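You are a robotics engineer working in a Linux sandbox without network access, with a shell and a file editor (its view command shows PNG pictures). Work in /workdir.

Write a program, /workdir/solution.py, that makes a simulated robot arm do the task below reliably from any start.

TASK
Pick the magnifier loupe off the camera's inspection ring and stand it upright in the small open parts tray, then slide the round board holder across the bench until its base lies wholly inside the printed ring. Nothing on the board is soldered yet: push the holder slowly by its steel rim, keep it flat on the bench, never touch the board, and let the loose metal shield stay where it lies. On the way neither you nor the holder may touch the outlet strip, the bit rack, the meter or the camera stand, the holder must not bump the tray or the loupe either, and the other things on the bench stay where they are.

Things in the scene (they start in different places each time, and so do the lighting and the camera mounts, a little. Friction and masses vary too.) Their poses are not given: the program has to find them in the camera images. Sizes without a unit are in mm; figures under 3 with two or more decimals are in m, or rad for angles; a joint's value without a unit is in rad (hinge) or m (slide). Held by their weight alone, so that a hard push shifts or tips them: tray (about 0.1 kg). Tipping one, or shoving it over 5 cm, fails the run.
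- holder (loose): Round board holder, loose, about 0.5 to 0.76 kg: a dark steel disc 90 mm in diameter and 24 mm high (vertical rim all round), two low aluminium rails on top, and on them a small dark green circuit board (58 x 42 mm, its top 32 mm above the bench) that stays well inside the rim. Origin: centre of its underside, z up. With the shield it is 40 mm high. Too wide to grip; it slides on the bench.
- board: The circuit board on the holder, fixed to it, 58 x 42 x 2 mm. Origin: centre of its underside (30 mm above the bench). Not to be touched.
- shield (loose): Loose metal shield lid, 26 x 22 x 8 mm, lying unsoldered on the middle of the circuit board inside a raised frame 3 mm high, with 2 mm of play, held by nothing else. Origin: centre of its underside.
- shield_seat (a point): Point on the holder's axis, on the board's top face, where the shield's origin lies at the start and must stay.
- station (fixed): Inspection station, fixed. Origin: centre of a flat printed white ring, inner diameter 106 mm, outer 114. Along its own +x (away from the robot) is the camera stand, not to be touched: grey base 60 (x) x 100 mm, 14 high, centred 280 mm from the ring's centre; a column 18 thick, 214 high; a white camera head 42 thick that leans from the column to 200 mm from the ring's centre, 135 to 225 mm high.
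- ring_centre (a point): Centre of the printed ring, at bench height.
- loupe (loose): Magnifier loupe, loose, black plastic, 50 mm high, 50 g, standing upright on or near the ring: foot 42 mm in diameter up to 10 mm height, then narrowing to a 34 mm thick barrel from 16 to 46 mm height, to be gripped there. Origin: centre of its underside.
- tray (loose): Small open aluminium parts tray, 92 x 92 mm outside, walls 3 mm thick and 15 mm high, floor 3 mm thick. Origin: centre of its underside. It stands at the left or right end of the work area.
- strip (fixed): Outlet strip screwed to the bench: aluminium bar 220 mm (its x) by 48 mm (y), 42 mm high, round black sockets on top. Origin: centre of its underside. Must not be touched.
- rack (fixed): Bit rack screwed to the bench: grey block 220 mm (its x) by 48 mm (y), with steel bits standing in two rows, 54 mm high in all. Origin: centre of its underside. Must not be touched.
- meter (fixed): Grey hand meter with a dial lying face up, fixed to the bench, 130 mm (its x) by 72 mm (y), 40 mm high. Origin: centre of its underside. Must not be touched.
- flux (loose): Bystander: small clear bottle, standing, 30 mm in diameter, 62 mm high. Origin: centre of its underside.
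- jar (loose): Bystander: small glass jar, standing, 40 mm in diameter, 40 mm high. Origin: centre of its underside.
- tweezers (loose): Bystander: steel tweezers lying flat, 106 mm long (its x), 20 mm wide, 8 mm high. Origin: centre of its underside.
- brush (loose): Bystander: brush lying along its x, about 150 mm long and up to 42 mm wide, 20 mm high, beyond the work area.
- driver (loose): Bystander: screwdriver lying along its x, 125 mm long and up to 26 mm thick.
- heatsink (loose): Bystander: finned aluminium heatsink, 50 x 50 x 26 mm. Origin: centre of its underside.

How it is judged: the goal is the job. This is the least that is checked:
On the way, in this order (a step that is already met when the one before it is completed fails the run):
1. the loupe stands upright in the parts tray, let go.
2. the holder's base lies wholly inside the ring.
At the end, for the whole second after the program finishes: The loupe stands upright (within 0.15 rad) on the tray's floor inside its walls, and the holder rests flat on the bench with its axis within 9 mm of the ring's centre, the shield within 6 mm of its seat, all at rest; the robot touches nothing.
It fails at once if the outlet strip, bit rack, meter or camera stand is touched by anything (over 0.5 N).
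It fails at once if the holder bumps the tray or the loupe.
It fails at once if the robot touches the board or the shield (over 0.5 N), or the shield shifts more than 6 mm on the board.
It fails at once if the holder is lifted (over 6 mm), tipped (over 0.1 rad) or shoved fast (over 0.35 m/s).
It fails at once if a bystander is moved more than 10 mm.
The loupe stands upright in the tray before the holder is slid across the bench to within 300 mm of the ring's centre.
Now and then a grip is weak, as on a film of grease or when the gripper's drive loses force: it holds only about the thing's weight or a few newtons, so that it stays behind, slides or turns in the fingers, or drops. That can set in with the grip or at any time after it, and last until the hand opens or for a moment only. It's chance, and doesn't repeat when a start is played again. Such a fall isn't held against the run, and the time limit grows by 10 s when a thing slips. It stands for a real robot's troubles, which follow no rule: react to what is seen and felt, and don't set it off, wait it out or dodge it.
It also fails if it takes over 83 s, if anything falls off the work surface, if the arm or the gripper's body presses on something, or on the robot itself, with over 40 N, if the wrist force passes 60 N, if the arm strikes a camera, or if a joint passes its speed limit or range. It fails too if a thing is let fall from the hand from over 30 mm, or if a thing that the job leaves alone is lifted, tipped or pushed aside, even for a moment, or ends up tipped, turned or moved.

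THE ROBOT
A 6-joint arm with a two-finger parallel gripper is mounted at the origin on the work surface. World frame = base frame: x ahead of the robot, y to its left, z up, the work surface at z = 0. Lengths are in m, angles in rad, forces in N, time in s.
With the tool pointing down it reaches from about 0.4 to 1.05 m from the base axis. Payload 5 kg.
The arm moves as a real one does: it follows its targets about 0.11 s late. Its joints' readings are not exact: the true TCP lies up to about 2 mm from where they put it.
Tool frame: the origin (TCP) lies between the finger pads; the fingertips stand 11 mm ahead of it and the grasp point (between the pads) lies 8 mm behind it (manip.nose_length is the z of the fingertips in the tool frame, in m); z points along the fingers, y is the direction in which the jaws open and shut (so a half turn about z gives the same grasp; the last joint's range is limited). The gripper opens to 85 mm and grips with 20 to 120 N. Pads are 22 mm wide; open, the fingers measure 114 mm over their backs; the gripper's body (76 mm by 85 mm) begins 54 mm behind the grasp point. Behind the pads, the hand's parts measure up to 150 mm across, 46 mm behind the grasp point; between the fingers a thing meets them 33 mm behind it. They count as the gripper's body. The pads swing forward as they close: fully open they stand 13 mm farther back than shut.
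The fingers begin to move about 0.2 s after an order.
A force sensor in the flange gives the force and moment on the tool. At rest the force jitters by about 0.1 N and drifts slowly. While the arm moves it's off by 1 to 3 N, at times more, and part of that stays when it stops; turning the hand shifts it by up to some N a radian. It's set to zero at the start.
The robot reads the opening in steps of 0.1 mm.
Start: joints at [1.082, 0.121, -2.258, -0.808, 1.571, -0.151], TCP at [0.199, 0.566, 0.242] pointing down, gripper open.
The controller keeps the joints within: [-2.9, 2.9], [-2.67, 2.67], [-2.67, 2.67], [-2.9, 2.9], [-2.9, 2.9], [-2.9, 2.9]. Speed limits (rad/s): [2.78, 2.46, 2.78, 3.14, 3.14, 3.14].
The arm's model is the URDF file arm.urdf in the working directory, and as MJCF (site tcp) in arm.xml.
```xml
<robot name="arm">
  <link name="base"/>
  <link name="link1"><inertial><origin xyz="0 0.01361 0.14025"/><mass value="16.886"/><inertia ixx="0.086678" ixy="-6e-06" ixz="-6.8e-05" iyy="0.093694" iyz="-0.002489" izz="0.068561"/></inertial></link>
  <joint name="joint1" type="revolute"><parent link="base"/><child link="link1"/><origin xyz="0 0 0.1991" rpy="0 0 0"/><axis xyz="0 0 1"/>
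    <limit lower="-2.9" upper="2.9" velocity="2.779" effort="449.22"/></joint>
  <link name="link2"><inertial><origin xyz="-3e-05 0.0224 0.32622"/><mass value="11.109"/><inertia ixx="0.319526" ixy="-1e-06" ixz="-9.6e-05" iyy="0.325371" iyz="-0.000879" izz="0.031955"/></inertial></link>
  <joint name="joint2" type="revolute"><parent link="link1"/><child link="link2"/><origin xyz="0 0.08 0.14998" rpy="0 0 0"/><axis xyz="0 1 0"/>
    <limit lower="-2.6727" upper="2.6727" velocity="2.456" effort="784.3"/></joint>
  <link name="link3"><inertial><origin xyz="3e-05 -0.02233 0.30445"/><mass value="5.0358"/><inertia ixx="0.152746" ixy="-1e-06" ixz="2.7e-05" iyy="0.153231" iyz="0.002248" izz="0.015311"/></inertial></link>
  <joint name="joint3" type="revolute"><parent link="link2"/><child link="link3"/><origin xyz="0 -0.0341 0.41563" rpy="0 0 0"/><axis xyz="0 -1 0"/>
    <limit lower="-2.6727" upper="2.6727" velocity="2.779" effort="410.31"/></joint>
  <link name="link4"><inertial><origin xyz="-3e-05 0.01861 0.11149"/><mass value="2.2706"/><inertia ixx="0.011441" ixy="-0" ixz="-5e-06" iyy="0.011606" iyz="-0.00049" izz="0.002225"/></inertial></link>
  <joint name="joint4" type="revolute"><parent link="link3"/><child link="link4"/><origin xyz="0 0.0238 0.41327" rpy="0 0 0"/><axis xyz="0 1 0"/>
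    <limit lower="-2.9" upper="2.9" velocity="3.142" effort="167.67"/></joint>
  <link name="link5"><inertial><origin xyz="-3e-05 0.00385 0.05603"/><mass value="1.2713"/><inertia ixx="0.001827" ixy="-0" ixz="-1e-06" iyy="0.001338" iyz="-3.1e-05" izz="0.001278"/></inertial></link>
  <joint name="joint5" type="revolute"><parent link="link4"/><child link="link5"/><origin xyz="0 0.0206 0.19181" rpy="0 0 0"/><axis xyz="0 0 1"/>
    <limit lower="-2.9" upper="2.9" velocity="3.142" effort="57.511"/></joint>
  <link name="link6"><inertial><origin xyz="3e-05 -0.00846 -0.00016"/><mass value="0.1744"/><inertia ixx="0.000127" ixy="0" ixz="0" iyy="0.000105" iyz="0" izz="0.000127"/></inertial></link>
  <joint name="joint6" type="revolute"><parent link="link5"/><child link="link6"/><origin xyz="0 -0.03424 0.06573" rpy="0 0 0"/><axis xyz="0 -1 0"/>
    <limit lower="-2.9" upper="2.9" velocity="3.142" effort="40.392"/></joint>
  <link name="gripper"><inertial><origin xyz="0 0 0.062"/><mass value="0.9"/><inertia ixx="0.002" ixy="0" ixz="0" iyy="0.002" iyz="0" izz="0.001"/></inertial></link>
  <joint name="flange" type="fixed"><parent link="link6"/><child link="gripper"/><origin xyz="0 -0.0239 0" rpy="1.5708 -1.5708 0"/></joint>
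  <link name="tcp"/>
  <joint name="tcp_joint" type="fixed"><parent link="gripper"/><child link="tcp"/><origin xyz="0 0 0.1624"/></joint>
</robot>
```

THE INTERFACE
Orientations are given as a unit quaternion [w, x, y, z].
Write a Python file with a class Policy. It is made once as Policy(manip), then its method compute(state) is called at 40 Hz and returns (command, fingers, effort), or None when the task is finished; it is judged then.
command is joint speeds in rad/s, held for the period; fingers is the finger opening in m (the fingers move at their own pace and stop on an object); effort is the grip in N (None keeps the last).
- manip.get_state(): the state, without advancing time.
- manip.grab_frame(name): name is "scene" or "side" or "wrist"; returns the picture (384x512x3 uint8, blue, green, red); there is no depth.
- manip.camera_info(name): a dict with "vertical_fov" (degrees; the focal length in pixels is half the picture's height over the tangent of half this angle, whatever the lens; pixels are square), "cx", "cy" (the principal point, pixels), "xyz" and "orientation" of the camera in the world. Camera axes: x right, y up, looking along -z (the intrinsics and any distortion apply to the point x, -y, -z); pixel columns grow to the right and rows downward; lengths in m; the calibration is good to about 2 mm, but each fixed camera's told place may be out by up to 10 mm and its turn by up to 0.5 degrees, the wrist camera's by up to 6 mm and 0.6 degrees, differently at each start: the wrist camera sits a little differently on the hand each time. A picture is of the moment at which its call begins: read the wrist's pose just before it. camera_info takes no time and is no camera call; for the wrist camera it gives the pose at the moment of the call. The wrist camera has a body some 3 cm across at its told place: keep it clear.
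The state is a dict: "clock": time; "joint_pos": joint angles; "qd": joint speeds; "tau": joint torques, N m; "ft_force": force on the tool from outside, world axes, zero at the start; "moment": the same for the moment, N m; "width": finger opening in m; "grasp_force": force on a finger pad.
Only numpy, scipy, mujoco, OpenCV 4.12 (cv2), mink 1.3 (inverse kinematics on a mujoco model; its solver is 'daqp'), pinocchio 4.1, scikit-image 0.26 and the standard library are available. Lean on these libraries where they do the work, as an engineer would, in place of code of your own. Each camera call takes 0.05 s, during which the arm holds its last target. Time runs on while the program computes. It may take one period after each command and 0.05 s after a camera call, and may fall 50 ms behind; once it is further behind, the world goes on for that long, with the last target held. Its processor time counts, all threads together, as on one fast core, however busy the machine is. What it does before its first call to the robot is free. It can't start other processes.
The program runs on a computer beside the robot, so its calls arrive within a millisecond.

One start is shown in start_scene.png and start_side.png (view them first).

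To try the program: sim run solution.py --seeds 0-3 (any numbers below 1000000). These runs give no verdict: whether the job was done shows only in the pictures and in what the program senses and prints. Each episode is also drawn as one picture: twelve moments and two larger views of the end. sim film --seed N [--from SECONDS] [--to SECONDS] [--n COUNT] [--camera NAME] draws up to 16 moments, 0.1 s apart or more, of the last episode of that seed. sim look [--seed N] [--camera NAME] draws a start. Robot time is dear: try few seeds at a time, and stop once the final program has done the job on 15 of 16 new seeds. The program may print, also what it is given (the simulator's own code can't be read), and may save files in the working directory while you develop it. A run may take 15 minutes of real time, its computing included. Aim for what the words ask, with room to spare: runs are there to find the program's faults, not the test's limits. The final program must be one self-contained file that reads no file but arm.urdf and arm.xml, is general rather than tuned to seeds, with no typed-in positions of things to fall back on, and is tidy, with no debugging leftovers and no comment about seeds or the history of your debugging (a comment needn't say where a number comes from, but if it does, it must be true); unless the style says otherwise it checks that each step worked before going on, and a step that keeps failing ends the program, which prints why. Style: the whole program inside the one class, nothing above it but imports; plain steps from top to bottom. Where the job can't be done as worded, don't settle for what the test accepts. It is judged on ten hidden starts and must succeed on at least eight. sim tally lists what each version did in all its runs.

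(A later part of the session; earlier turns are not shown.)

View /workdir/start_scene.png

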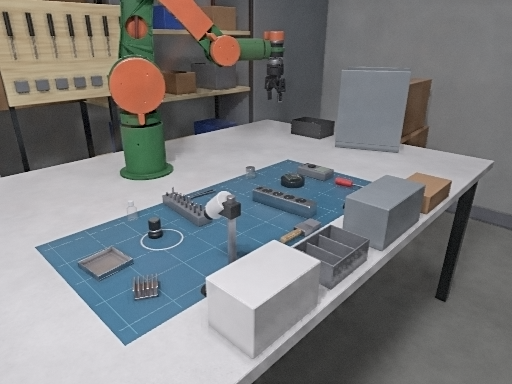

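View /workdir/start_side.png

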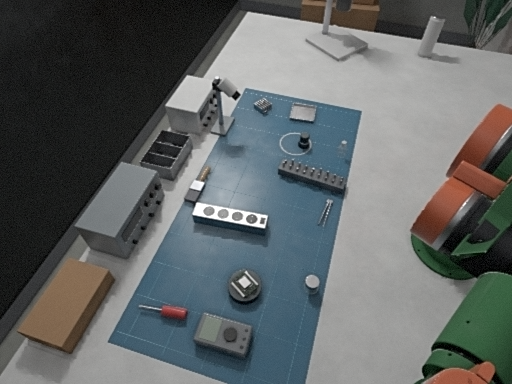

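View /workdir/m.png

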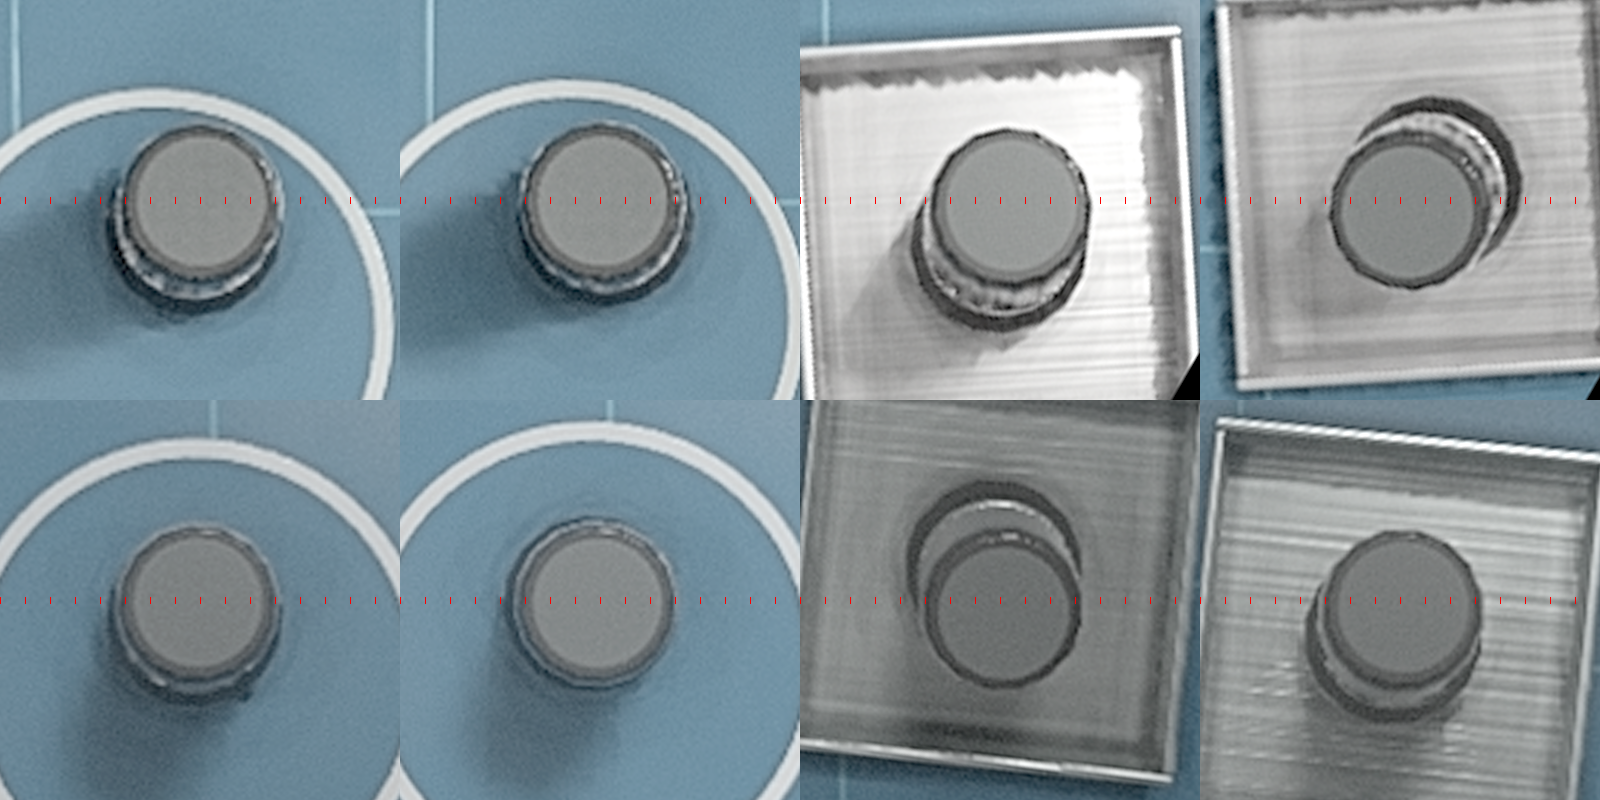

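```bash
cd /workdir; PYTHONPATH=dev python - <<'E'
from ed import *
edit(
("LOUPE_FOOT_RADIUS, LOUPE_TOP_RADIUS, LOUPE_BARREL, LOUPE_HEIGHT = 0.021, 0.016,","LOUPE_FOOT_RADIUS, LOUPE_LENS_RADIUS, LOUPE_BARREL, LOUPE_HEIGHT = 0.021, 0.0137,"),
("0.085, 0.066, 0.060","0.085, 0.066, 0.054"),
("    INNER_REACH, INNER_REACH_PUSHING = 0.48, 0.44  # nearest the elbow lets the TCP come to the base\n",
 "    INNER_REACH = ((0.02, 0.07, 0.11), (0.434, 0.462, 0.475))  # TCP heights, least distances from the base\n"),
("0.45, 0.15, 0.06, 0.015, 1.6","0.45, 0.15, 0.065, 0.012, 1.6"),
("        route = self.reachable_xy(route)\n","        route = self.reachable_xy(route, self.CARRY_Z)\n"),
("- self.INNER_REACH_PUSHING","- np.interp(self.PUSH_Z, *self.INNER_REACH)"),
("self.reachable_xy(point - 0.07 * self.unit(yaw))","(point - 0.05 * self.unit(yaw))"),
("        self.pose = np.array(pose)\n","        self.pose = np.array([*self.reachable_xy(np.array(pose[:2]), pose[2]), *pose[2:]])\n"),
("        self.loupe = self.find_loupe(views, self.ring, 0.09)\n","""        self.loupe = self.find_loupe(views[-1], self.ring)
        if self.loupe is None:
            raise RuntimeError("the loupe was not found")
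"""),
("""        # Of the clear bottle only the cap shows surely, and the body is wider.
        layers[self.TALLEST] = self.distances(layers[self.TALLEST]) < 0.009
""","""        # Narrow things are widened, since of the clear bottle only the cap shows surely.
        broad = ndimage.binary_opening(layers[0.042], np.ones((17, 17)))
        layers[self.TALLEST] |= self.distances(layers[self.TALLEST] & (self.distances(broad) > 0.012)) < 0.009
"""),
("self.fork_pose(self.holder, around, self.BACK_OFF), self.PUSH_SPEED)","self.fork_pose(self.holder, around, self.BACK_OFF), 0.09)"),
("""            goal = corner - 0.015 * self.unit(yaw) if leg == len(yaws) else corner
""","""            short = min(0.015, np.linalg.norm(corner - self.holder) / 2) if leg == len(yaws) else 0.0
            goal = corner - short * self.unit(yaw)
"""),
("""        slack = max((self.holder - in_fork) @ self.unit(yaw) - 0.002, 0.0) * self.unit(yaw)
""",""),("[*(rest + slack), 0, 0, 0]","[*rest, 0, 0, 0]"),
("""                response = 10 * ndimage.gaussian_filter1d(np.minimum(blue, 0.25), 4, order=1)
""","""                response = 10 * ndimage.gaussian_filter1d(np.minimum(blue, 0.25), 4, order=1)
                # The printed ring's outer edge also goes from grey to blue.
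                from_ring = np.linalg.norm(self.to_bench(view, pixels, 0.0) - self.ring, axis=-1)
                response[abs(from_ring - self.RING_RADIUS - 0.002) < 0.004] = 0
"""),
("cv2.perspectiveTransform(pixels[None], np.linalg.inv(self.homography(view, z)))[0]","cv2.perspectiveTransform(pixels.reshape(1, -1, 2), inverse).reshape(pixels.shape)"),
("    def to_bench(self, view, pixels, z):\n","    def to_bench(self, view, pixels, z):\n        inverse = np.linalg.inv(self.homography(view, z))\n"),
("""                "blue": (blue""","""                "grey": picture.mean(axis=2, dtype=np.float32),
                "blue": (blue"""),
("""    def in_tray(self, point):
        return self.square_distance(point - self.tray, self.tray_yaw) < self.TRAY_HALF - self.LOUPE_FOOT_RADIUS

""",""),
)
method('reachable_xy','''
    def reachable_xy(self, xy, z):
        """The point(s), moved outward if the elbow cannot fold that far."""
        return xy * np.maximum(np.interp(z, *self.INNER_REACH) / np.linalg.norm(xy, axis=-1, keepdims=True), 1.0)
''')
method('put_loupe_in_tray','''
    def put_loupe_in_tray(self):
        for _ in range(4):
            arrived = (yield from self.pick_loupe()) and (yield from self.carry_loupe())
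            if arrived:
                yield from self.lower_loupe()
            yield from self.let_go()
            yield from self.find_loupe_again()
            miss = np.linalg.norm(self.loupe - self.tray)
            if arrived and miss < 0.018:
                print(f"The loupe stands in the tray, {1e3 * miss:.0f} mm off centre.")
                return
            print("The loupe slipped; picking it up again.")
        raise RuntimeError("the loupe is not in the tray after four tries")
''')
method('lower_loupe','''
    def lower_loupe(self):
        """Feel for the tray's floor, since the loupe may have slid down in the fingers."""
        floor = self.GRIP_Z + self.TRAY_FLOOR
        yield from self.move_to_height(floor + 0.030, 0.1)
        yield from self.wait(0.2)
        if (yield from self.move_to_height(floor - 0.004, self.TOUCH_SPEED, until=self.force_over(3.5))):
            yield from self.move_to_height(self.pose[2] + 0.001, 0.05)  # undo the overshoot of the arm's lag
''')
method('find_loupe_again','''
    def find_loupe_again(self):
        """Look where the hand is, then around that place."""
        spot, yaw = self.pose[:2], self.pose[3]
        for place in (spot, *(spot + 0.08 * self.unit(np.radians([90, 180, 270])))):
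            self.loupe = self.find_loupe((yield from self.look_down_on(place, yaw)), place)
            if self.loupe is not None:
                return
        raise RuntimeError("the loupe does not stand upright near the hand")
''')
method('find_loupe','''
    def find_loupe(self, view, near):
        """Where the dark-rimmed round lens of the upright loupe shows, or None."""
        cell, size = 0.0006, 440
        origin = near - cell * size / 2
        grey = self.from_above(view, view["grey"], self.LOUPE_HEIGHT, origin, cell, (size, size))
        slope = np.array(np.gradient(cv2.GaussianBlur(grey, (0, 0), 1.2)))
        slope /= np.linalg.norm(slope, axis=0) + 0.7
        offset = cell * (np.indices((61, 61)) - 30)
        rim = abs(np.linalg.norm(offset, axis=0) - self.LOUPE_LENS_RADIUS) < 0.001
        inward = -offset * rim / (self.LOUPE_LENS_RADIUS * rim.sum())
        score = sum(cv2.filter2D(part, -1, kernel) for part, kernel in zip(slope, inward))
        best = np.unravel_index(np.argmax(score), score.shape)
        return origin + cell * np.array(best) if score[best] > 0.5 else None
''')
method('solid_at','''
    def from_above(self, view, image, z, origin, cell, shape):
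        """The image resampled on a grid at the level z."""
        cell_to_bench = np.array([[0, cell, origin[0]], [cell, 0, origin[1]], [0, 0, 1]])
        return cv2.warpPerspective(image, self.homography(view, z) @ cell_to_bench, shape[::-1],
                                   flags=cv2.INTER_LINEAR | cv2.WARP_INVERSE_MAP)

    def solid_at(self, views, z):
        """Map of the level z: 0 where some view sees through it to the mat, 1 where none does."""
        blue = np.max([self.from_above(view, view["blue"] * view["clear"], z, self.MAP_ORIGIN, self.CELL, self.MAP_SHAPE)
                       for view in views], axis=0)
        return np.clip((0.21 - blue) / 0.1, 0, 1)
''')
method('plan_push','''
    def plan_push(self):
        """Corners of a few straight legs from the holder to the ring, placed for the most clearance."""
        route = self.widest_route(self.room, self.holder, self.ring, self.HOLDER_RADIUS)

        def with_ends(inner):
            return np.vstack([self.holder, inner.reshape(-1, 2), self.ring])

        def cost(inner):
            trial = with_ends(inner)
            legs = np.diff(trial, axis=0)
            lengths = np.linalg.norm(legs, axis=1)
            skew = 1 - np.sum(legs * self.unit(self.leg_yaws(trial)), axis=1) / (lengths + 1e-9)
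            crowding = np.log1p(np.exp(-(self.push_clearances(trial) - 0.010) / 0.005).sum())
            return lengths.sum() + 0.08 * len(legs) + 0.25 * crowding + 10.0 * skew.sum()

        plans = [measure.approximate_polygon(route, tolerance)[1:-1].ravel() for tolerance in (0.012, 0.025, 0.05)]
        plans += [optimize.minimize(cost, inner, method="SLSQP", bounds=[(v - 0.08, v + 0.08) for v in inner],
                                    options={"eps": 2e-4, "maxiter": 40, "ftol": 1e-4}).x
                  for inner in plans if len(inner)]
        corners = with_ends(min(plans, key=cost))
        if self.push_clearances(corners).min() < 0.001:
            raise RuntimeError("there is no clear way to push the holder to the ring")
        return corners
''')
edit(("max(sc[:-20]),sc[-20],max(sc[-19:-1]),sc[-1]","max(sc[:-19]),sc[-19],max(sc[-18:])"),f='dev/off.py')
E
python dev/off.py 'data/r_*'
cat > dev/t.py <<'E'
from off import *
def sc(P,v,c):
    o={}
    def tr(fr,ev,a):
        if ev=='return' and fr.f_code.co_name=='find_loupe':o.update(fr.f_locals)
    sys.setprofile(tr);r=P.find_loupe(v,c);sys.setprofile(None)
    s=o['score'].copy();b=o['best'];m=s[b];s[max(b[0]-25,0):b[0]+25,max(b[1]-25,0):b[1]+25]=0
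    return '%.2f/%.2f'%(m,s.max())
if __name__=='__main__':
  for f in sorted(glob.glob('data/r_*')):
    P,V=load(f);P.ring=P.find_ring(V[:5]);P.calibrate_on_ring(V[:7]);P.map_bench(V[:7])
    print([sc(P,v,c) for v,c in zip(V[5:10],(P.loupe,P.loupe,P.tray,P.tray,P.holder))])
    for v in V[15:]: print((P.measure_holder(v,P.ring)-P.ring)*1e3,(P.measure_ring(v)-P.ring)*1e3)
E
python dev/t.py
```

View /workdir/m.png

```text
FAIL there is no clear way to push the holder to the ring
data/r_92795.pkl ring [ 0.484 -0.264] [ 0.4874 -0.2646] mount [-0.0027  0.0033  0.0001  0.0006 -0.0064 -0.0041] 
  holder [0.554 0.3  ] tray [0.54 0.44] loupe [ 0.4646 -0.2562] 1.05 scores 0.77 0.93 0.93 t [0.0763 0.3561 0.3956]
  clear [ 0.0144  0.005   0.0202  0.0104 -0.0027  0.0139  0.0012  0.0051] yaws [-2.115  -0.8259 -2.4396] len [0.2112 0.321  0.2291]
FAIL there is no clear way to push the holder to the ring
data/r_94285.pkl ring [0.482 0.3  ] [0.4856 0.2957] mount [ 0.0035  0.0019  0.0003  0.0023 -0.0023 -0.0026] 
  holder [ 0.544 -0.29 ] tray [0.55  0.436] loupe [0.4736 0.2951] -1.57 scores 0.81 0.9 0.97 t [0.0751 0.3451 0.4068]
  clear [0.0173 0.1264 0.1413 0.0158 0.0019 0.0127 0.0003 0.0053] yaws [1.0765 1.5788 2.2567 1.3439] len [0.1632 0.0517 0.2777 0.1799]
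['0.82/0.62', '0.84/0.44', '0.90/0.56', '0.69/0.50', '0.43/0.42']
['0.75/0.45', '0.81/0.39', '0.64/0.47', '0.75/0.54', '0.39/0.36']
[ -2.4321 -15.1478] [-0.0141  0.4207]
[0.9082 1.145 ] [-0.1091  0.1908]
Traceback (most recent call last):
  File "/workdir/dev/t.py", line 13, in <module>
    for v in V[15:]: print((P.measure_holder(v,P.ring)-P.ring)*1e3,(P.measure_ring(v)-P.ring)*1e3)
                            ~~~~~~~~~~~~~~~~^^^^^^^^^^
  File "/workdir/solution.py", line 368, in measure_holder
    raise RuntimeError("the holder was lost from sight")
RuntimeError: the holder was lost from sight
```

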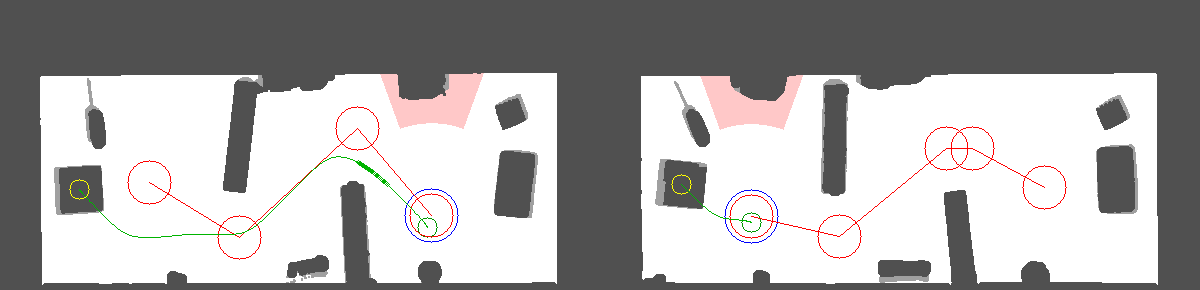

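```bash
cd /workdir; PYTHONPATH=dev python - <<'E'
from ed import *
edit(("from scipy import ndimage, optimize","from scipy import ndimage, optimize, signal"))
method('find_loupe','''
    def find_loupe(self, view, near):
        """Where the upright loupe's lens shows (grey, in a dark round rim), or None."""
        cell, size = 0.0006, 400
        origin = near - cell * size / 2
        grey = self.from_above(view, view["grey"], self.LOUPE_HEIGHT, origin, cell, (size, size))
        along_x, along_y = np.gradient(cv2.GaussianBlur(grey, (0, 0), 1.2))
        slope = along_x + 1j * along_y
        x, y = cell * (np.indices((61, 61)) - 30)
        rim = abs(np.hypot(x, y) - self.LOUPE_LENS_RADIUS) < 0.0008
        # All round the rim the brightness must rise straight toward the centre; harmonics sharpen "straight".
        score = np.mean([signal.fftconvolve(np.exp(1j * k * np.angle(slope)) * abs(slope) / (abs(slope) + 0.4),
                                            np.exp(-1j * k * np.arctan2(y, x)) * rim / rim.sum(), "same").real
                         for k in (1, 2, 3, 4)], axis=0)
        best = np.unravel_index(np.argmax(score), score.shape)
        return origin + cell * np.array(best) if score[best] > 0.42 else None
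''')
method('push_along','''
    def push_along(self, corners):
        """Push from corner to corner, and return early if the holder does not come along."""
        yaws = self.leg_yaws(corners)
        self.gap = self.FORK_GAP
        start = self.fork_pose(self.holder, yaws[0], self.BACK_OFF)
        yield from self.move([*start[:2], self.HOVER_Z, *start[3:]])
        yield from self.move_to_height(0.045, 0.15)
        yield from self.wait(0.15)
        if (yield from self.move(start, 0.04, until=self.force_over(6.0))):
            return
        for leg, (corner, yaw) in enumerate(zip(corners[1:], yaws)):
            if leg > 0:
                self.holder = self.measure_holder((yield from self.look()), self.holder)
                if np.linalg.norm(self.holder - corners[leg]) > 0.006:
                    return
                around = np.linspace(self.pose[3], yaw, 12)
                yield from self.move(self.fork_pose(self.holder, around, self.BACK_OFF), 0.09)
            blocked = yield from self.move(self.fork_pose(corner, yaw), self.PUSH_SPEED, until=self.force_over(20.0))
            self.holder = self.pose[:2] + self.FORK_REACH * self.unit(yaw)
            if blocked:
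                return
        yield from self.wait(0.3)
''')
edit(("""        plans = [measure.approximate_polygon(route, tolerance)[1:-1].ravel() for tolerance in (0.012, 0.025, 0.05)]
""","""        plans = [route[np.linspace(0, len(route) - 1, legs + 1).astype(int)[1:-1]].ravel() for legs in range(1, 7)]
"""),("from skimage import graph, measure","from skimage import graph"),("(v - 0.08, v + 0.08)","(v - 0.1, v + 0.1)"))
E
python dev/off.py 'data/r_*'; sed -i 's/V\[15:\]/V[16::2]/' dev/t.py; python dev/t.py
cat > dev/t2.py <<'E'
from off import *
from scipy import optimize
for f in sorted(glob.glob('data/r_*')):
    P,V=load(f,7);P.ring=P.find_ring(V[:5]);P.calibrate_on_ring(V);P.map_bench(V)
    o={}
    def tr(fr,ev,a):
        if ev=='return' and fr.f_code.co_name=='plan_push':o.update(fr.f_locals)
    sys.setprofile(tr)
    try:P.plan_push()
    except RuntimeError: pass
    sys.setprofile(None)
    for p in o['plans'][7:]:
        r=optimize.differential_evolution(o['cost'],[(v-.08,v+.08) for v in p],x0=p,maxiter=120,popsize=8,polish=False)
        print(len(p)//2+1,round(o['cost'](p),2),(P.push_clearances(o['with_ends'](p)).min(1)*1e3).round(),round(r.fun,2),(P.push_clearances(o['with_ends'](r.x)).min(1)*1e3).round())
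E
python dev/t2.py
```

```text
data/r_92795.pkl ring [ 0.484 -0.264] [ 0.4874 -0.2646] mount [-0.0027  0.0033  0.0001  0.0006 -0.0064 -0.0041] 
  holder [0.554 0.3  ] tray [0.54 0.44] loupe [ 0.4646 -0.2562] 1.05 scores 0.77 0.93 0.93 t [0.0983 0.6526 0.2296]
  clear [0.0185 0.0055 0.0171 0.0213 0.0073 0.0136 0.001  0.0118] yaws [-2.2137 -1.2594 -0.6543 -1.7187 -2.4367] len [0.1795 0.0966 0.2091 0.0813 0.1872]
data/r_94285.pkl ring [0.482 0.3  ] [0.4856 0.2957] mount [ 0.0035  0.0019  0.0003  0.0023 -0.0023 -0.0026] 
  holder [ 0.544 -0.29 ] tray [0.55  0.436] loupe [0.473  0.2951] -1.57 scores 0.81 0.9 0.97 t [0.0749 0.4009 0.2069]
  clear [0.0259 0.1255 0.1418 0.0277 0.0138 0.0228 0.0103 0.014 ] yaws [1.0846 2.4904 1.8592 1.3614] len [0.2339 0.2247 0.083  0.1667]
['0.84/0.39', '0.86/0.34', '0.90/0.34', '0.80/0.32', '0.27/0.26']
['0.80/0.28', '0.85/0.26', '0.76/0.31', '0.83/0.35', '0.27/0.26']
[0.9082 1.145 ] [-0.1091  0.1908]
[-0.8679  0.9921] [-0.1134  0.1627]
[-0.4369  1.6986] [-0.0473  0.0124]
[-0.2857  1.6761] [-0.038   0.0111]
3 2.17 [14.  5. 20. 10. -3. 14.  1.  5.] 2.17 [14.  5. 20. 10. -3. 14.  1.  5.]
4 2.31 [17.  7. 26. 13. -1. 13.  0.  7.] 2.11 [20.  5. 23. 18.  4. 15.  2. 15.]
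5 2.14 [18.  5. 17. 21.  7. 14.  1. 12.] 2.14 [18.  5. 17. 21.  7. 14.  1. 12.]
6 2.23 [19.  6. 15. 26. 12. 14.  1. 16.] 2.22 [20.  4. 18. 26. 13. 15.  3. 15.]
3 1.97 [ 17. 126. 141.  16.   2.  13.   1.   6.] 1.97 [ 17. 126. 141.  16.   2.  13.   1.   6.]
4 1.78 [ 26. 126. 142.  28.  14.  23.  10.  14.] 1.78 [ 26. 126. 142.  28.  14.  23.  10.  14.]
5 1.84 [ 26. 126. 142.  28.  14.  23.  10.  14.] 1.84 [ 26. 126. 142.  28.  14.  23.  10.  14.]
6 2.0 [ 24. 135. 137.  24.  10.  19.   5.  17.] 1.92 [ 26. 126. 142.  28.  14.  22.  10.  13.]
```

```bash
cd /workdir; PYTHONPATH=dev python - <<'E'
from ed import *
edit(("> 0.42 else","> 0.55 else"),("0.185, 0.35","0.195, 0.26"),("(self.room_stand, tcp, 0.060)","(self.room_stand, tcp, 0.055)"))
edit(("s.p('holder ahead/left mm %.1f %.1f'%((c-n)@s.unit(y)*1e3,(c-n)@s.unit(y+np.pi/2)*1e3),'w',round(s.state['width'],4))","print('[%.1f %.1f]'%((c-n)@s.unit(y)*1e3,(c-n)@s.unit(y+np.pi/2)*1e3),end='')"),f='dev/wrap.py')
E
cat solution.py dev/wrap.py > dev/run.py; sim run dev/run.py --seeds 0,2,3,5
```

```text
seed 0: ran (51.36 s, 0.73 s of it while the program computed)
  peaks (forces smoothed over 0.04 s; joint_speed as a share of its limit): {'wrist_N': 30.5, 'joint_speed': 0.53}
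  printed:
    id 92795
      9.2 ring [ 0.4873 -0.2647] holder [0.554 0.3  ] tray [0.54 0.44] loupe [ 0.4651 -0.2563] mount [-0.0027  0.0033  0.0002  0.0007 -0.0064 -0.0041]
     22.4 let go at [0.54   0.44   0.0365 1.0472 0.    ] w 0.0328 31.4
    The loupe stands in the tray, 2 mm off centre.
    [0.6 -0.6] 25.4 push legs 5 clear [24. 17. 26. 22.  8. 18.  8. 12.]
    [-0.2 -0.3][-0.1 -0.1][0.4 -0.1][-0.3 0.2][-0.4 -0.0]The holder lies in the ring, 0.7 mm off centre.
     50.0 end; max |q| [1.0819 0.8206 2.6343 1.8833 1.7421 2.6153]
seed 2: ran (24.15 s, 0.57 s of it while the program computed)
  peaks (forces smoothed over 0.04 s; joint_speed as a share of its limit): {'wrist_N': 18.56, 'joint_speed': 0.51}
  printed:
    id 96532
     10.2 ring [0.533  0.2844] holder [ 0.534 -0.282] tray [0.556 0.436] loupe [0.5318 0.3066] mount [-0.0012  0.0039  0.0022 -0.0008  0.0024  0.0057]
     18.3 let go at [ 0.556   0.436   0.0365 -1.5708  0.    ] w 0.0328 31.1
    The loupe stands in the tray, 1 mm off centre.
    [2.0 1.7]Stopped: there is no clear way to push the holder to the ring
     22.6 end; max |q| [1.0819 0.7884 2.5702 1.3973 1.7421 2.1665]
seed 3: ran (23.38 s, 0.56 s of it while the program computed)
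  peaks (forces smoothed over 0.04 s; joint_speed as a share of its limit): {'wrist_N': 17.59, 'joint_speed': 0.5}
  printed:
    id 93054
      9.2 ring [ 0.5287 -0.2641] holder [0.492 0.274] tray [ 0.552 -0.434] loupe [ 0.5563 -0.2773] mount [-0.0009  0.0002 -0.0016  0.0009 -0.0039 -0.0016]
     17.5 let go at [ 0.552  -0.434   0.0365  1.5708  0.    ] w 0.0328 31.0
    The loupe stands in the tray, 1 mm off centre.
    [-0.4 -0.7]Stopped: there is no clear way to push the holder to the ring
     21.9 end; max |q| [1.0819 0.7842 2.5413 1.3811 1.742  2.414 ]
seed 5: ran (49.83 s, 0.46 s of it while the program computed)
  peaks (forces smoothed over 0.04 s; joint_speed as a share of its limit): {'wrist_N': 24.45, 'joint_speed': 0.52}
  printed:
    id 95052
      9.2 ring [ 0.5577 -0.2546] holder [0.558 0.29 ] tray [0.554 0.434] loupe [ 0.5445 -0.2318] mount [-0.0019 -0.0041  0.0018 -0.0028 -0.0003  0.0048]
     21.6 let go at [0.554  0.434  0.0365 1.5708 0.    ] w 0.0328 31.1
    The loupe stands in the tray, 3 mm off centre.
    [-0.4 0.3] 24.7 push legs 5 clear [32. 83. 85. 28. 14. 23. 12. 20.]
    [-0.3 0.2][-0.5 0.4][0.1 0.1][0.2 0.1][2.3 -0.5]The holder lies in the ring, 2.0 mm off centre.
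     48.5 end; max |q| [1.0819 0.8108 2.6261 1.8519 1.7421 2.784 ]
seed 0 drawn, picture: /workdir/pics/film_12_0.png
seed 2 drawn, picture: /workdir/pics/film_12_2.png
seed 3 drawn, picture: /workdir/pics/film_12_3.png
seed 5 drawn, picture: /workdir/pics/film_12_5.png
4 run
```

```bash
cd /workdir; python dev/off.py 'data/r_*'
```

View /workdir/m.png

View /workdir/pics/film_12_0.png

```text
data/r_92795.pkl ring [ 0.484 -0.264] [ 0.4873 -0.2647] mount [-0.0027  0.0033  0.0002  0.0007 -0.0064 -0.0041] 
  holder [0.554 0.3  ] tray [0.54 0.44] loupe [ 0.4651 -0.2563] 1.05 scores 0.77 0.93 0.93 t [0.0761 0.418  0.2016]
  clear [0.0244 0.0166 0.0266 0.0217 0.0077 0.0181 0.0083 0.0117] yaws [-2.215  -1.2496 -0.6441 -1.6846 -2.511 ] len [0.1804 0.0976 0.2068 0.0998 0.1773]
FAIL there is no clear way to push the holder to the ring
data/r_93054.pkl ring [ 0.528 -0.262] [ 0.5287 -0.2641] mount [-0.0009  0.0002 -0.0016  0.0009 -0.0039 -0.0016] 
  holder [0.492 0.274] tray [ 0.552 -0.434] loupe [ 0.5563 -0.2773] 1.57 scores 0.81 0.9 0.95 t [0.0705 0.3865 0.1653]
  clear [ 0.012   0.0519  0.0483  0.0061 -0.0049  0.0129 -0.0002  0.003 ] yaws [-1.8558 -0.8931 -2.3049] len [0.1731 0.3166 0.1688]
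data/r_94285.pkl ring [0.482 0.3  ] [0.4856 0.2957] mount [ 0.0035  0.0019  0.0003  0.0023 -0.0023 -0.0026] 
  holder [ 0.544 -0.29 ] tray [0.55  0.436] loupe [0.473  0.2951] -1.57 scores 0.81 0.9 0.97 t [0.0991 0.5624 0.3342]
  clear [0.0259 0.146  0.1549 0.0277 0.0138 0.0228 0.0103 0.014 ] yaws [1.0846 2.4904 1.8592 1.3614] len [0.2339 0.2247 0.083  0.1667]
data/r_95052.pkl ring [ 0.562 -0.256] [ 0.5577 -0.2546] mount [-0.0019 -0.0041  0.0018 -0.0028 -0.0003  0.0048] 
  holder [0.558 0.29 ] tray [0.554 0.434] loupe [ 0.5445 -0.2318] 1.57 scores 0.83 0.91 0.9 t [0.0969 0.4269 0.1683]
  clear [0.0323 0.0829 0.0855 0.0279 0.014  0.0228 0.0118 0.0205] yaws [-2.4179 -1.8168 -1.1818 -0.6362 -2.1061] len [0.1195 0.0835 0.1182 0.1975 0.1839]
data/r_96532.pkl ring [0.528 0.282] [0.533  0.2844] mount [-0.0012  0.0039  0.0022 -0.0008  0.0024  0.0057] 
  holder [ 0.534 -0.282] tray [0.556 0.436] loupe [0.5318 0.3066] -1.57 scores 0.85 0.87 0.95 t [0.0842 0.4382 0.21  ]
  clear [0.0202 0.1669 0.1426 0.0194 0.0055 0.015  0.0011 0.0065] yaws [0.9432 2.4543 1.7205 0.8749] len [0.215  0.2472 0.1363 0.1312]
```

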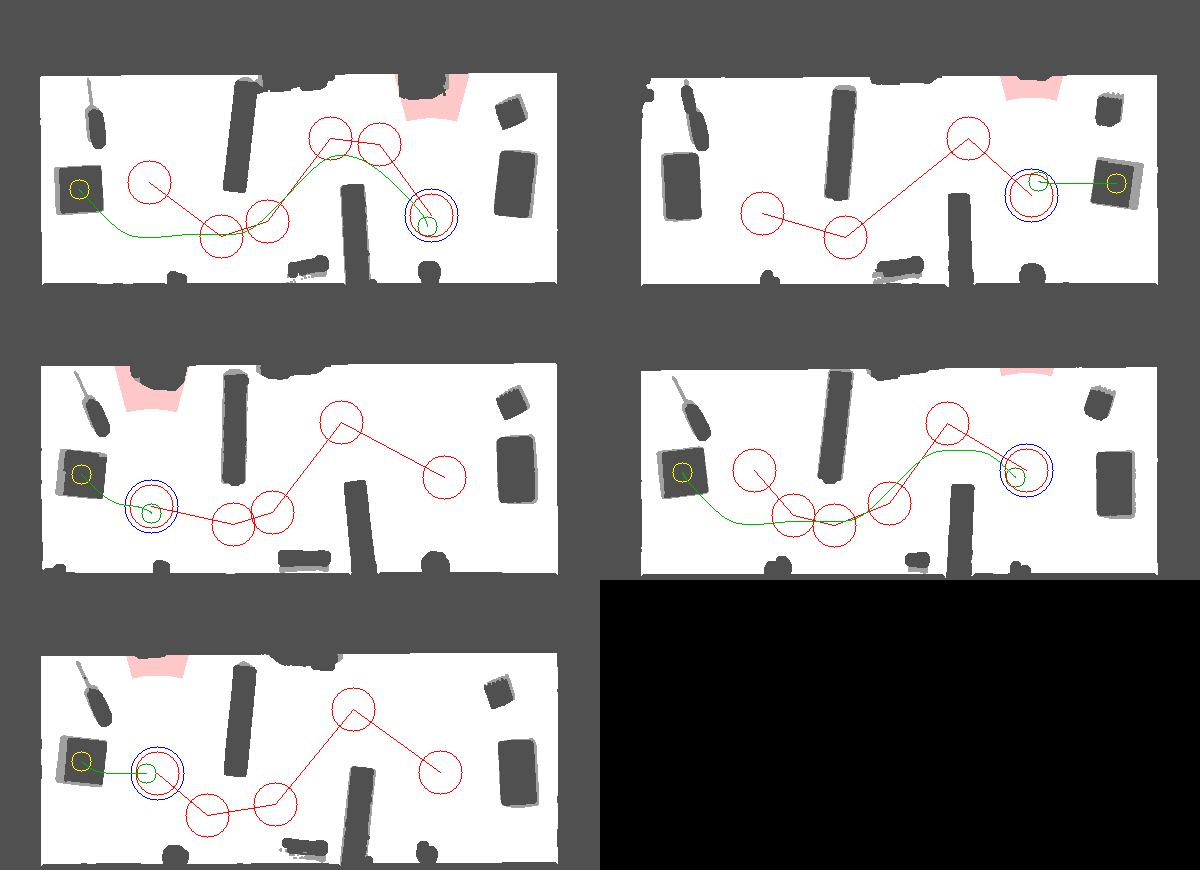

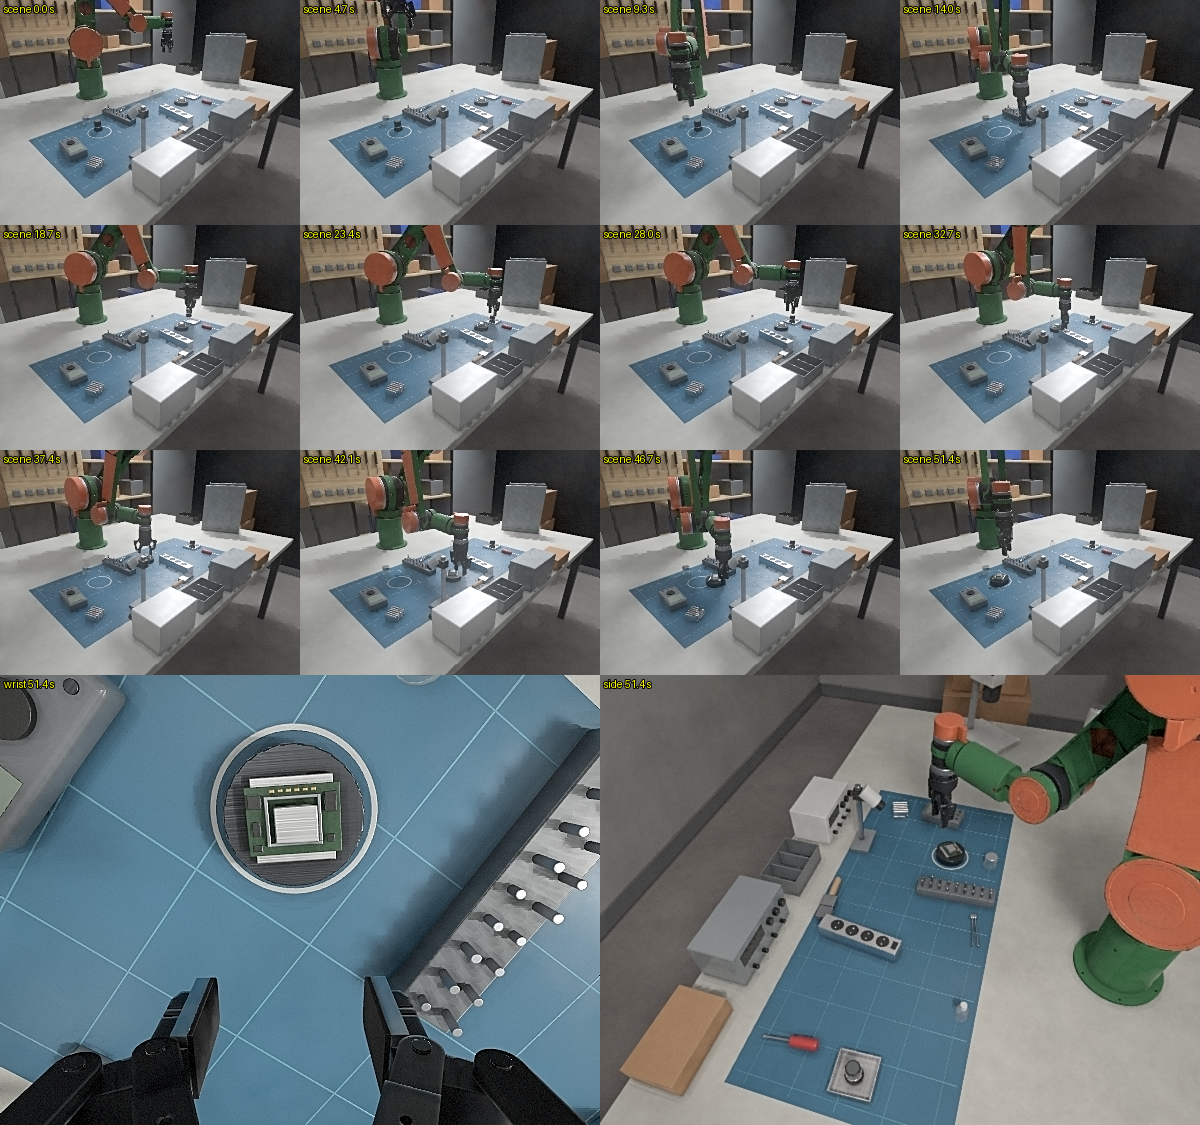

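```bash
cd /workdir; PYTHONPATH=dev python - <<'E'
from ed import *
edit(("""        layers[self.TALLEST] |= self.distances(layers[self.TALLEST] & (self.distances(broad) > 0.012)) < 0.009
""","""        widened = self.distances(layers[self.TALLEST] & (self.distances(broad) > 0.012)) < 0.009
"""),("np.any(list(layers.values()), axis=0)","np.any([widened, *layers.values()], axis=0)"),
("np.any([layers[z] for z in layers if z > 0.03], axis=0)","np.any([layers[z] for z in layers if z > 0.04], axis=0)"),
("""            parts += [(self.room, tcp + (self.FORK_GAP / 2 + 0.007) * side, 0.016),  # finger
                      (self.room_tall, tcp + (self.FORK_GAP / 2 + 0.019) * side, 0.018)]  # knuckle
        elbow = np.linalg.norm(tcp, axis=1) - np.interp(self.PUSH_Z, *self.INNER_REACH)
""","""            for edge in (tcp + 0.011 * ahead, tcp - 0.011 * ahead):
                parts += [(self.room, edge + (self.FORK_GAP / 2 + 0.008) * side, 0.008),  # finger
                          (self.room_tall, edge + (self.FORK_GAP / 2 + 0.025) * side, 0.008)]  # knuckle
        # INNER_REACH itself lies a little short of the elbow's limit.
        elbow = np.linalg.norm(tcp, axis=1) - np.interp(self.PUSH_Z, *self.INNER_REACH) + 0.006
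"""),("np.linspace(keys[:-1], keys[1:], 16)","np.linspace(keys[:-1], keys[1:], 24)"),
("0.08 * len(legs) + 0.25 * crowding","0.06 * len(legs) + 0.3 * crowding"),
("- 0.010) / 0.005","- 0.010) / 0.004"))
for f in('dev/off.py',):
    edit(("P.push_clearances(c).min(1)","(P.push_clearances(c).min(1)*1e3).round()"),f=f)
E
python dev/off.py 'data/r_*' | grep -v ring; python dev/t2.py | cut -c1-140; python -c "
import numpy as np,glob
for f in glob.glob('data/l_*'):
    L=np.load(f);e=L[4:,11:17]-L[:-4,17:23];k=L[4:,13]<-2.62
    F=L[:,8:11];i=np.argmax(abs(F[:,2]))
    print(f,abs(e[k]).max(0).round(4) if k.any() else '',L[i,[0,3,6,10]].round(3))"
```

```text
  holder [0.554 0.3  ] tray [0.54 0.44] loupe [ 0.4651 -0.2563] 1.57 scores 0.77 0.93 0.93 t [0.15   0.6783 0.5456]
  clear [26. 20. 28. 31. 15. 33. 16. 28. 17. 17.  7. 15.] yaws [-2.2239 -1.2224 -0.6175 -1.6687 -2.4939] len [0.1858 0.1005 0.2025 0.0972 0.1802]
  holder [0.492 0.274] tray [ 0.552 -0.434] loupe [ 0.5563 -0.2773] 1.57 scores 0.81 0.9 0.95 t [0.1423 0.6992 0.4629]
  clear [23. 47. 53. 25. 14. 25. 14. 29. 20. 23. 20. 16.] yaws [-1.9867 -1.4145 -1.0435 -0.1287 -1.3155 -2.3365] len [0.1306 0.0676 0.1145 0.0937 0.1353 0.1526]
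  holder [ 0.544 -0.29 ] tray [0.55  0.436] loupe [0.473  0.2951] -1.57 scores 0.81 0.9 0.97 t [0.1174 0.5901 0.3481]
  clear [ 28. 147. 154.  32.  21.  30.  22.  30.  17.  27.  19.  18.] yaws [1.077  2.4902 1.8357 1.3435] len [0.2364 0.235  0.0781 0.1638]
  holder [0.558 0.29 ] tray [0.554 0.434] loupe [ 0.5445 -0.2318] 1.57 scores 0.83 0.91 0.9 t [0.1588 0.5015 0.4137]
  clear [32. 75. 73. 35. 23. 36. 23. 36. 22. 24. 12. 24.] yaws [-2.4169 -1.7565 -1.1622 -0.8084 -2.1617] len [0.1265 0.0781 0.0633 0.2572 0.1685]
  holder [ 0.534 -0.282] tray [0.556 0.436] loupe [0.5318 0.3066] -1.57 scores 0.85 0.87 0.95 t [0.1077 0.715  0.5428]
  clear [ 23. 169. 142.  21.  13.  20.  12.  26.   9.  26.   9.  11.] yaws [0.9434 2.4344 1.697  0.8253] len [0.2147 0.2598 0.1307 0.1281]
3 2.25 [16. 26. 34. 19.  2. 19.  3. 18.  6. 13.  6.  7.] 2.25 [16. 26. 34. 19.  2. 19.  3. 18.  6. 13.  6.  7.]
4 2.03 [18. 28. 41. 28. 11. 18. 11. 20.  8. 17.  7. 17.] 2.03 [18. 28. 41. 28. 11. 18. 11. 20.  8. 17.  7. 17.]
5 1.86 [26. 20. 28. 31. 15. 33. 16. 28. 17. 17.  7. 15.] 1.86 [26. 20. 28. 31. 15. 33. 16. 28. 17. 17.  7. 15.]
6 1.88 [26. 20. 25. 36. 19. 36. 19. 29. 17. 20.  8. 19.] 1.88 [26. 20. 25. 36. 19. 36. 19. 29. 17. 20.  8. 19.]
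3 2.04 [11. 56. 53. 13.  5. 14.  4. 24.  7. 18.  7.  6.] 2.04 [11. 56. 53. 13.  5. 14.  4. 24.  7. 18.  7.  6.]
4 1.96 [20. 71. 83. 22. 11. 22. 11. 29. 12. 20. 12. 16.] 1.96 [20. 71. 83. 22. 11. 22. 11. 29. 12. 20. 12. 16.]
5 1.91 [17. 43. 70. 19.  9. 19.  9. 28. 12. 28. 12. 11.] 1.91 [17. 43. 70. 19.  9. 19.  9. 28. 12. 28. 12. 11.]
6 1.83 [23. 47. 53. 25. 14. 25. 14. 29. 20. 23. 20. 16.] 1.83 [23. 47. 53. 25. 14. 25. 14. 29. 20. 23. 20. 16.]
3 1.93 [ 17. 146. 155.  26.   9.  13.  10.  19.   6.  19.   7.  14.] 1.93 [ 17. 146. 155.  26.   9.  13.  10.  19.   6.  19.   7.  14.]
4 1.53 [ 28. 147. 154.  32.  21.  29.  21.  30.  17.  27.  19.  18.] 1.53 [ 28. 147. 154.  32.  21.  29.  21.  30.  17.  27.  19.  18.]
5 1.55 [ 28. 147. 154.  32.  23.  30.  23.  30.  17.  27.  20.  18.] 1.55 [ 28. 147. 154.  32.  23.  30.  23.  30.  17.  27.  20.  18.]
6 1.65 [ 27. 153. 151.  29.  21.  29.  21.  29.  17.  27.  17.  18.] 1.61 [ 27. 147. 155.  33.  25.  29.  25.  30.  17.  27.  20.  18.]
3 1.77 [21. 73. 71. 23. 10. 23.  9. 30. 13. 17.  9. 21.] 1.77 [21. 73. 71. 23. 10. 23.  9. 30. 13. 17.  9. 21.]
4 1.69 [25. 78. 76. 27. 12. 27. 12. 35. 21. 18.  9. 22.] 1.69 [25. 78. 76. 27. 12. 27. 12. 35. 21. 18.  9. 22.]
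5 1.46 [32. 75. 73. 35. 23. 36. 23. 36. 22. 24. 12. 24.] 1.46 [32. 75. 73. 35. 23. 36. 23. 36. 22. 24. 12. 24.]
6 1.48 [33. 57. 81. 35. 24. 38. 24. 36. 24. 24. 12. 27.] 1.48 [33. 57. 81. 35. 24. 38. 24. 36. 24. 24. 12. 27.]
3 2.5 [ 14. 158. 147.  17.   5.  14.   3.  16.  -0.  16.  -1.  -1.] 2.5 [ 14. 158. 147.  17.   5.  14.   3.  16.  -0.  16.  -1.  -1.]
4 2.05 [ 23. 169. 142.  21.  13.  20.  12.  26.   9.  26.   9.  11.] 2.05 [ 23. 169. 142.  21.  13.  20.  12.  26.   9.  26.   9.  11.]
5 2.08 [ 21. 169. 142.  21.  13.  20.  13.  26.   9.  26.   9.  11.] 2.08 [ 21. 169. 142.  21.  13.  20.  13.  26.   9.  26.   9.  11.]
6 2.14 [ 20. 169. 142.  22.  13.  20.  13.  26.   9.  26.   9.  11.] 2.14 [ 20. 169. 142.  22.  13.  20.  13.  26.   9.  26.   9.  11.]
data/l_95052.npy [0.0012 0.0015 0.0028 0.0019 0.0001 0.0014] [11.883  0.031  0.033 24.777]
data/l_94285.npy [0.0062 0.0146 0.0064 0.0062 0.0027 0.0179] [17.742  0.037  0.033 28.124]
data/l_96532.npy  [12.825  0.031  0.033 19.955]
data/l_92795.npy [0.0043 0.0033 0.0037 0.0043 0.0001 0.0266] [1.2150e+01 3.1000e-02 3.3000e-02 3.1303e+01]
data/l_93054.npy  [17.442  0.036  0.033 18.551]
```

```bash
cd /workdir; PYTHONPATH=dev python - <<'E'
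from ed import *
edit(("from skimage import graph","from skimage import graph, measure"),("GRIP_FORCE = 30.0","GRIP_FORCE = 22.0"),
("floor + 0.030","floor + 0.034"),("np.linspace(-np.pi / 2, np.pi / 2, 25)","np.linspace(-np.pi / 3, np.pi / 3, 17)"),
("""        yield from self.move_to_height(max(self.HOVER_Z, self.pose[2]), 0.2)
        self.gap = self.OPEN
""","""        yield from self.move_to_height(self.HOVER_Z, 0.2)
"""),
("""        self.ring = self.find_ring(views)
""","""        self.ring = self.find_ring(views)
        self.map_stand()
"""),
("        self.map_bench(views)\n","        self.find_loose_things(views)\n        self.map_obstacles(views)\n"))
method('look_down_on','''
    def look_down_on(self, point, yaw):
        """Take a view with the wrist camera above the point, as far as the stand allows."""
        xy = point - 0.05 * self.unit(yaw)
        xy[0] -= max(0.09 - self.read(self.room_stand, xy[None])[0], 0.0)
        yield from self.move([*xy, self.LOOK_Z, yaw, 0.0])
        return (yield from self.look())
''')
method('map_bench','''
    def find_loose_things(self, views):
        self.holder, score = self.match(self.solid_at(views, self.HOLDER_RIM), self.outside_holder)
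        if score < 0.6:
            raise RuntimeError("the holder was not found")
        solid = self.solid_at(views, self.TRAY_WALL)
        squares = [(*self.match(solid, lambda offset: self.outside_tray(offset, yaw)), yaw)
                   for yaw in np.radians(np.arange(0, 90, 5))]
        self.tray, score, self.tray_yaw = max(squares, key=lambda square: square[1])
        if score < 0.6:
            raise RuntimeError("the tray was not found")
        self.loupe = self.find_loupe(views[-1], self.ring)
        if self.loupe is None:
            self.loupe = self.find_loupe(views[-2], self.ring)
        if self.loupe is None:
            raise RuntimeError("the loupe was not found")

    def map_stand(self):
        """Map the distance to the camera stand, which lies beyond the ring."""
        outward = self.cells - self.ring
        beyond = abs(np.arctan2(outward[..., 1], outward[..., 0])) < self.STAND_SECTOR
        self.room_stand = self.distances(beyond & ~self.within(self.ring, self.STAND_DISTANCE))

    def map_obstacles(self, views):
        """Map the distance to whatever is in the way of the holder, the carried loupe and the knuckles."""
        others = ~(self.within(self.ring, self.RING_RADIUS + 0.007) | self.within(self.loupe, 0.034)
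                   | self.within(self.holder, self.HOLDER_RADIUS + 0.018))

        def occupied(*levels):
            layers = [ndimage.binary_opening(self.solid_at(views, z) > 0.5, np.ones((2, 2))) for z in levels]
            return others & np.any(layers, axis=0)

        tall = occupied(0.042, 0.052, self.TALLEST)
        things = tall | occupied(0.003, 0.008, 0.015, 0.024, 0.033)
        narrow = tall & (self.distances(ndimage.binary_opening(tall, np.ones((19, 19)))) > 0.012)
        for blob in measure.regionprops(measure.label(narrow)):
            if blob.axis_major_length * self.CELL > 0.07:  # long and narrow: a tool lying flat
                tall[tuple(blob.coords.T)] = False
        things |= self.distances(narrow & tall) < 0.009  # of the clear bottle only the cap shows surely

        from_tray = self.outside_tray(self.cells - self.tray, self.tray_yaw)
        self.room = self.distances(things | (from_tray < 0))
        self.room_carry = self.distances(things & (from_tray > 0.02) | self.within(self.holder, self.HOLDER_RADIUS))
        self.room_tall = self.distances(tall)
''')
method('measure_holder','''
    def measure_holder(self, view, near):
        rough, _ = self.match(self.solid_at([view], self.HOLDER_RIM), self.outside_holder, self.within(near, 0.08))
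        centre, _ = self.fit_circle(view, rough, self.HOLDER_RADIUS, self.HOLDER_RIM)
        if centre is None:
            raise RuntimeError("the holder was lost from sight")
        return centre
''')
method('square_distance','''
    def outside_holder(self, offset):
        return np.linalg.norm(offset, axis=-1) - self.HOLDER_RADIUS

    def outside_tray(self, offset, yaw):
        return np.maximum(abs(offset @ self.unit(yaw)), abs(offset @ self.unit(yaw + np.pi / 2))) - self.TRAY_HALF
''')
edit(("/ self.CELL).T, order=1)","/ self.CELL).T, order=1, mode=\"nearest\")"),
("""        room = np.minimum(self.read(self.room_tall, self.loupe + across), self.read(self.room_tall, self.loupe - across))
""","""        room = np.minimum(*(self.read(self.room_carry, self.loupe + side) for side in (across, -across)))
"""))
edit(("P.map_bench(V)","P.map_stand();P.find_loose_things(V);P.map_obstacles(V)"),f='dev/off.py')
edit(("def map_bench","def map_obstacles"),("super().map_bench","super().map_obstacles"),
("s.p('end; max |q|',abs(L[:,11:17]).max(0))","k=(abs(L[:,6]-.033)<.003)&(L[:,7]<12)&(L[:,3]>.04);s.p('end; max |q|',abs(L[:,11:17]).max(0)[[2,5]],'weak ticks',k.sum())"),f='dev/wrap.py')
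E
python dev/off.py 'data/r_*' | grep -E 'clear|FAIL'
cat solution.py dev/wrap.py > dev/drop.py; cat >> dev/drop.py <<'E'
    t0=None
    def carry_loupe(s):
        if s.t0 is None: s.t0=s.state['clock']+{'92795':1.6,'95052':3.5}.get(s.id,0.55)
        return (yield from super().carry_loupe())
Mid=Policy
class Policy(Mid):
    def compute(s,st):
        r=super().compute(st)
        if r and s.t0 and 0<st['clock']-s.t0<0.2: return r[0],0.036,r[2]
        return r
E
sim run dev/drop.py --seeds 0,3
```

```text
  clear [23. 24. 33. 34. 18. 35. 18. 25. 22. 18.  7. 18.] yaws [-2.258  -1.136  -0.6556 -1.6621 -2.4726] len [0.1916 0.1077 0.1969 0.0898 0.1764]
  clear [19. 39. 52. 21. 58. 21. 43. 37. 26. 26. 26. 21.] yaws [-1.9451 -1.1228 -0.1664 -1.4347 -2.3815] len [0.1545 0.1505 0.1168 0.1397 0.1463]
  clear [ 28. 159. 148.  33.  31.  33.  31.  31.  36.  27.  19.  32.] yaws [0.9741 1.8298 2.5458 1.6677 1.0886] len [0.1813 0.1053 0.1884 0.1566 0.0822]
  clear [27. 49. 90. 29. 63. 29. 48. 32. 24. 24. 12. 22.] yaws [-2.4176 -1.4839 -0.819  -1.5584 -2.332 ] len [0.1354 0.1107 0.2347 0.0998 0.1015]
  clear [ 28. 172. 140.  28.  32.  23.  32.  35.  19.  37.  20.  19.] yaws [0.8997 1.6256 2.4751 1.8162 1.5063 0.7435] len [0.149  0.0949 0.2048 0.0634 0.0916 0.1114]
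seed 0: ran (57.5 s, 0.45 s of it while the program computed)
  peaks (forces smoothed over 0.04 s; joint_speed as a share of its limit): {'wrist_N': 29.79, 'joint_speed': 0.53}
  printed:
    id 92795
      9.2 ring [ 0.4873 -0.2647] holder [0.554 0.3  ] tray [0.54 0.44] loupe [ 0.4651 -0.2563] mount [-0.0027  0.0033  0.0002  0.0007 -0.0064 -0.0041]
     15.1 let go at [ 0.5836 -0.0306  0.069   1.0472  0.    ] w 0.0001 0.0
    The loupe slipped; picking it up again.
     28.4 let go at [0.54   0.44   0.0389 1.5708 0.    ] w 0.0328 29.1
    The loupe stands in the tray, 1 mm off centre.
    [0.3 -0.7] 31.5 push legs 5 clear [23. 22. 30. 34. 18. 35. 18. 25. 22. 18.  7. 18.]
    [-0.2 -0.4][0.0 0.4][0.4 0.1][-0.2 0.6][-0.5 -0.1]The holder lies in the ring, 0.7 mm off centre.
     56.1 end; max |q| [2.6363 2.6541] weak ticks 11
seed 3: ran (20.13 s, 0.38 s of it while the program computed)
  peaks (forces smoothed over 0.04 s; joint_speed as a share of its limit): {'wrist_N': 17.01, 'joint_speed': 0.5}
  printed:
    id 93054
      9.2 ring [ 0.5287 -0.2641] holder [0.492 0.274] tray [ 0.552 -0.434] loupe [ 0.5563 -0.2773] mount [-0.0009  0.0002 -0.0016  0.0009 -0.0039 -0.0016]
     14.0 let go at [ 0.552  -0.4118  0.081   1.5708  0.    ] w 0.0001 0.0
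    Stopped: the loupe does not stand upright near the hand
     18.8 end; max |q| [2.4499 2.4823] weak ticks 7
seed 0 drawn, picture: /workdir/pics/film_14_0.png
seed 3 drawn, picture: /workdir/pics/film_14_3.png
2 run
```

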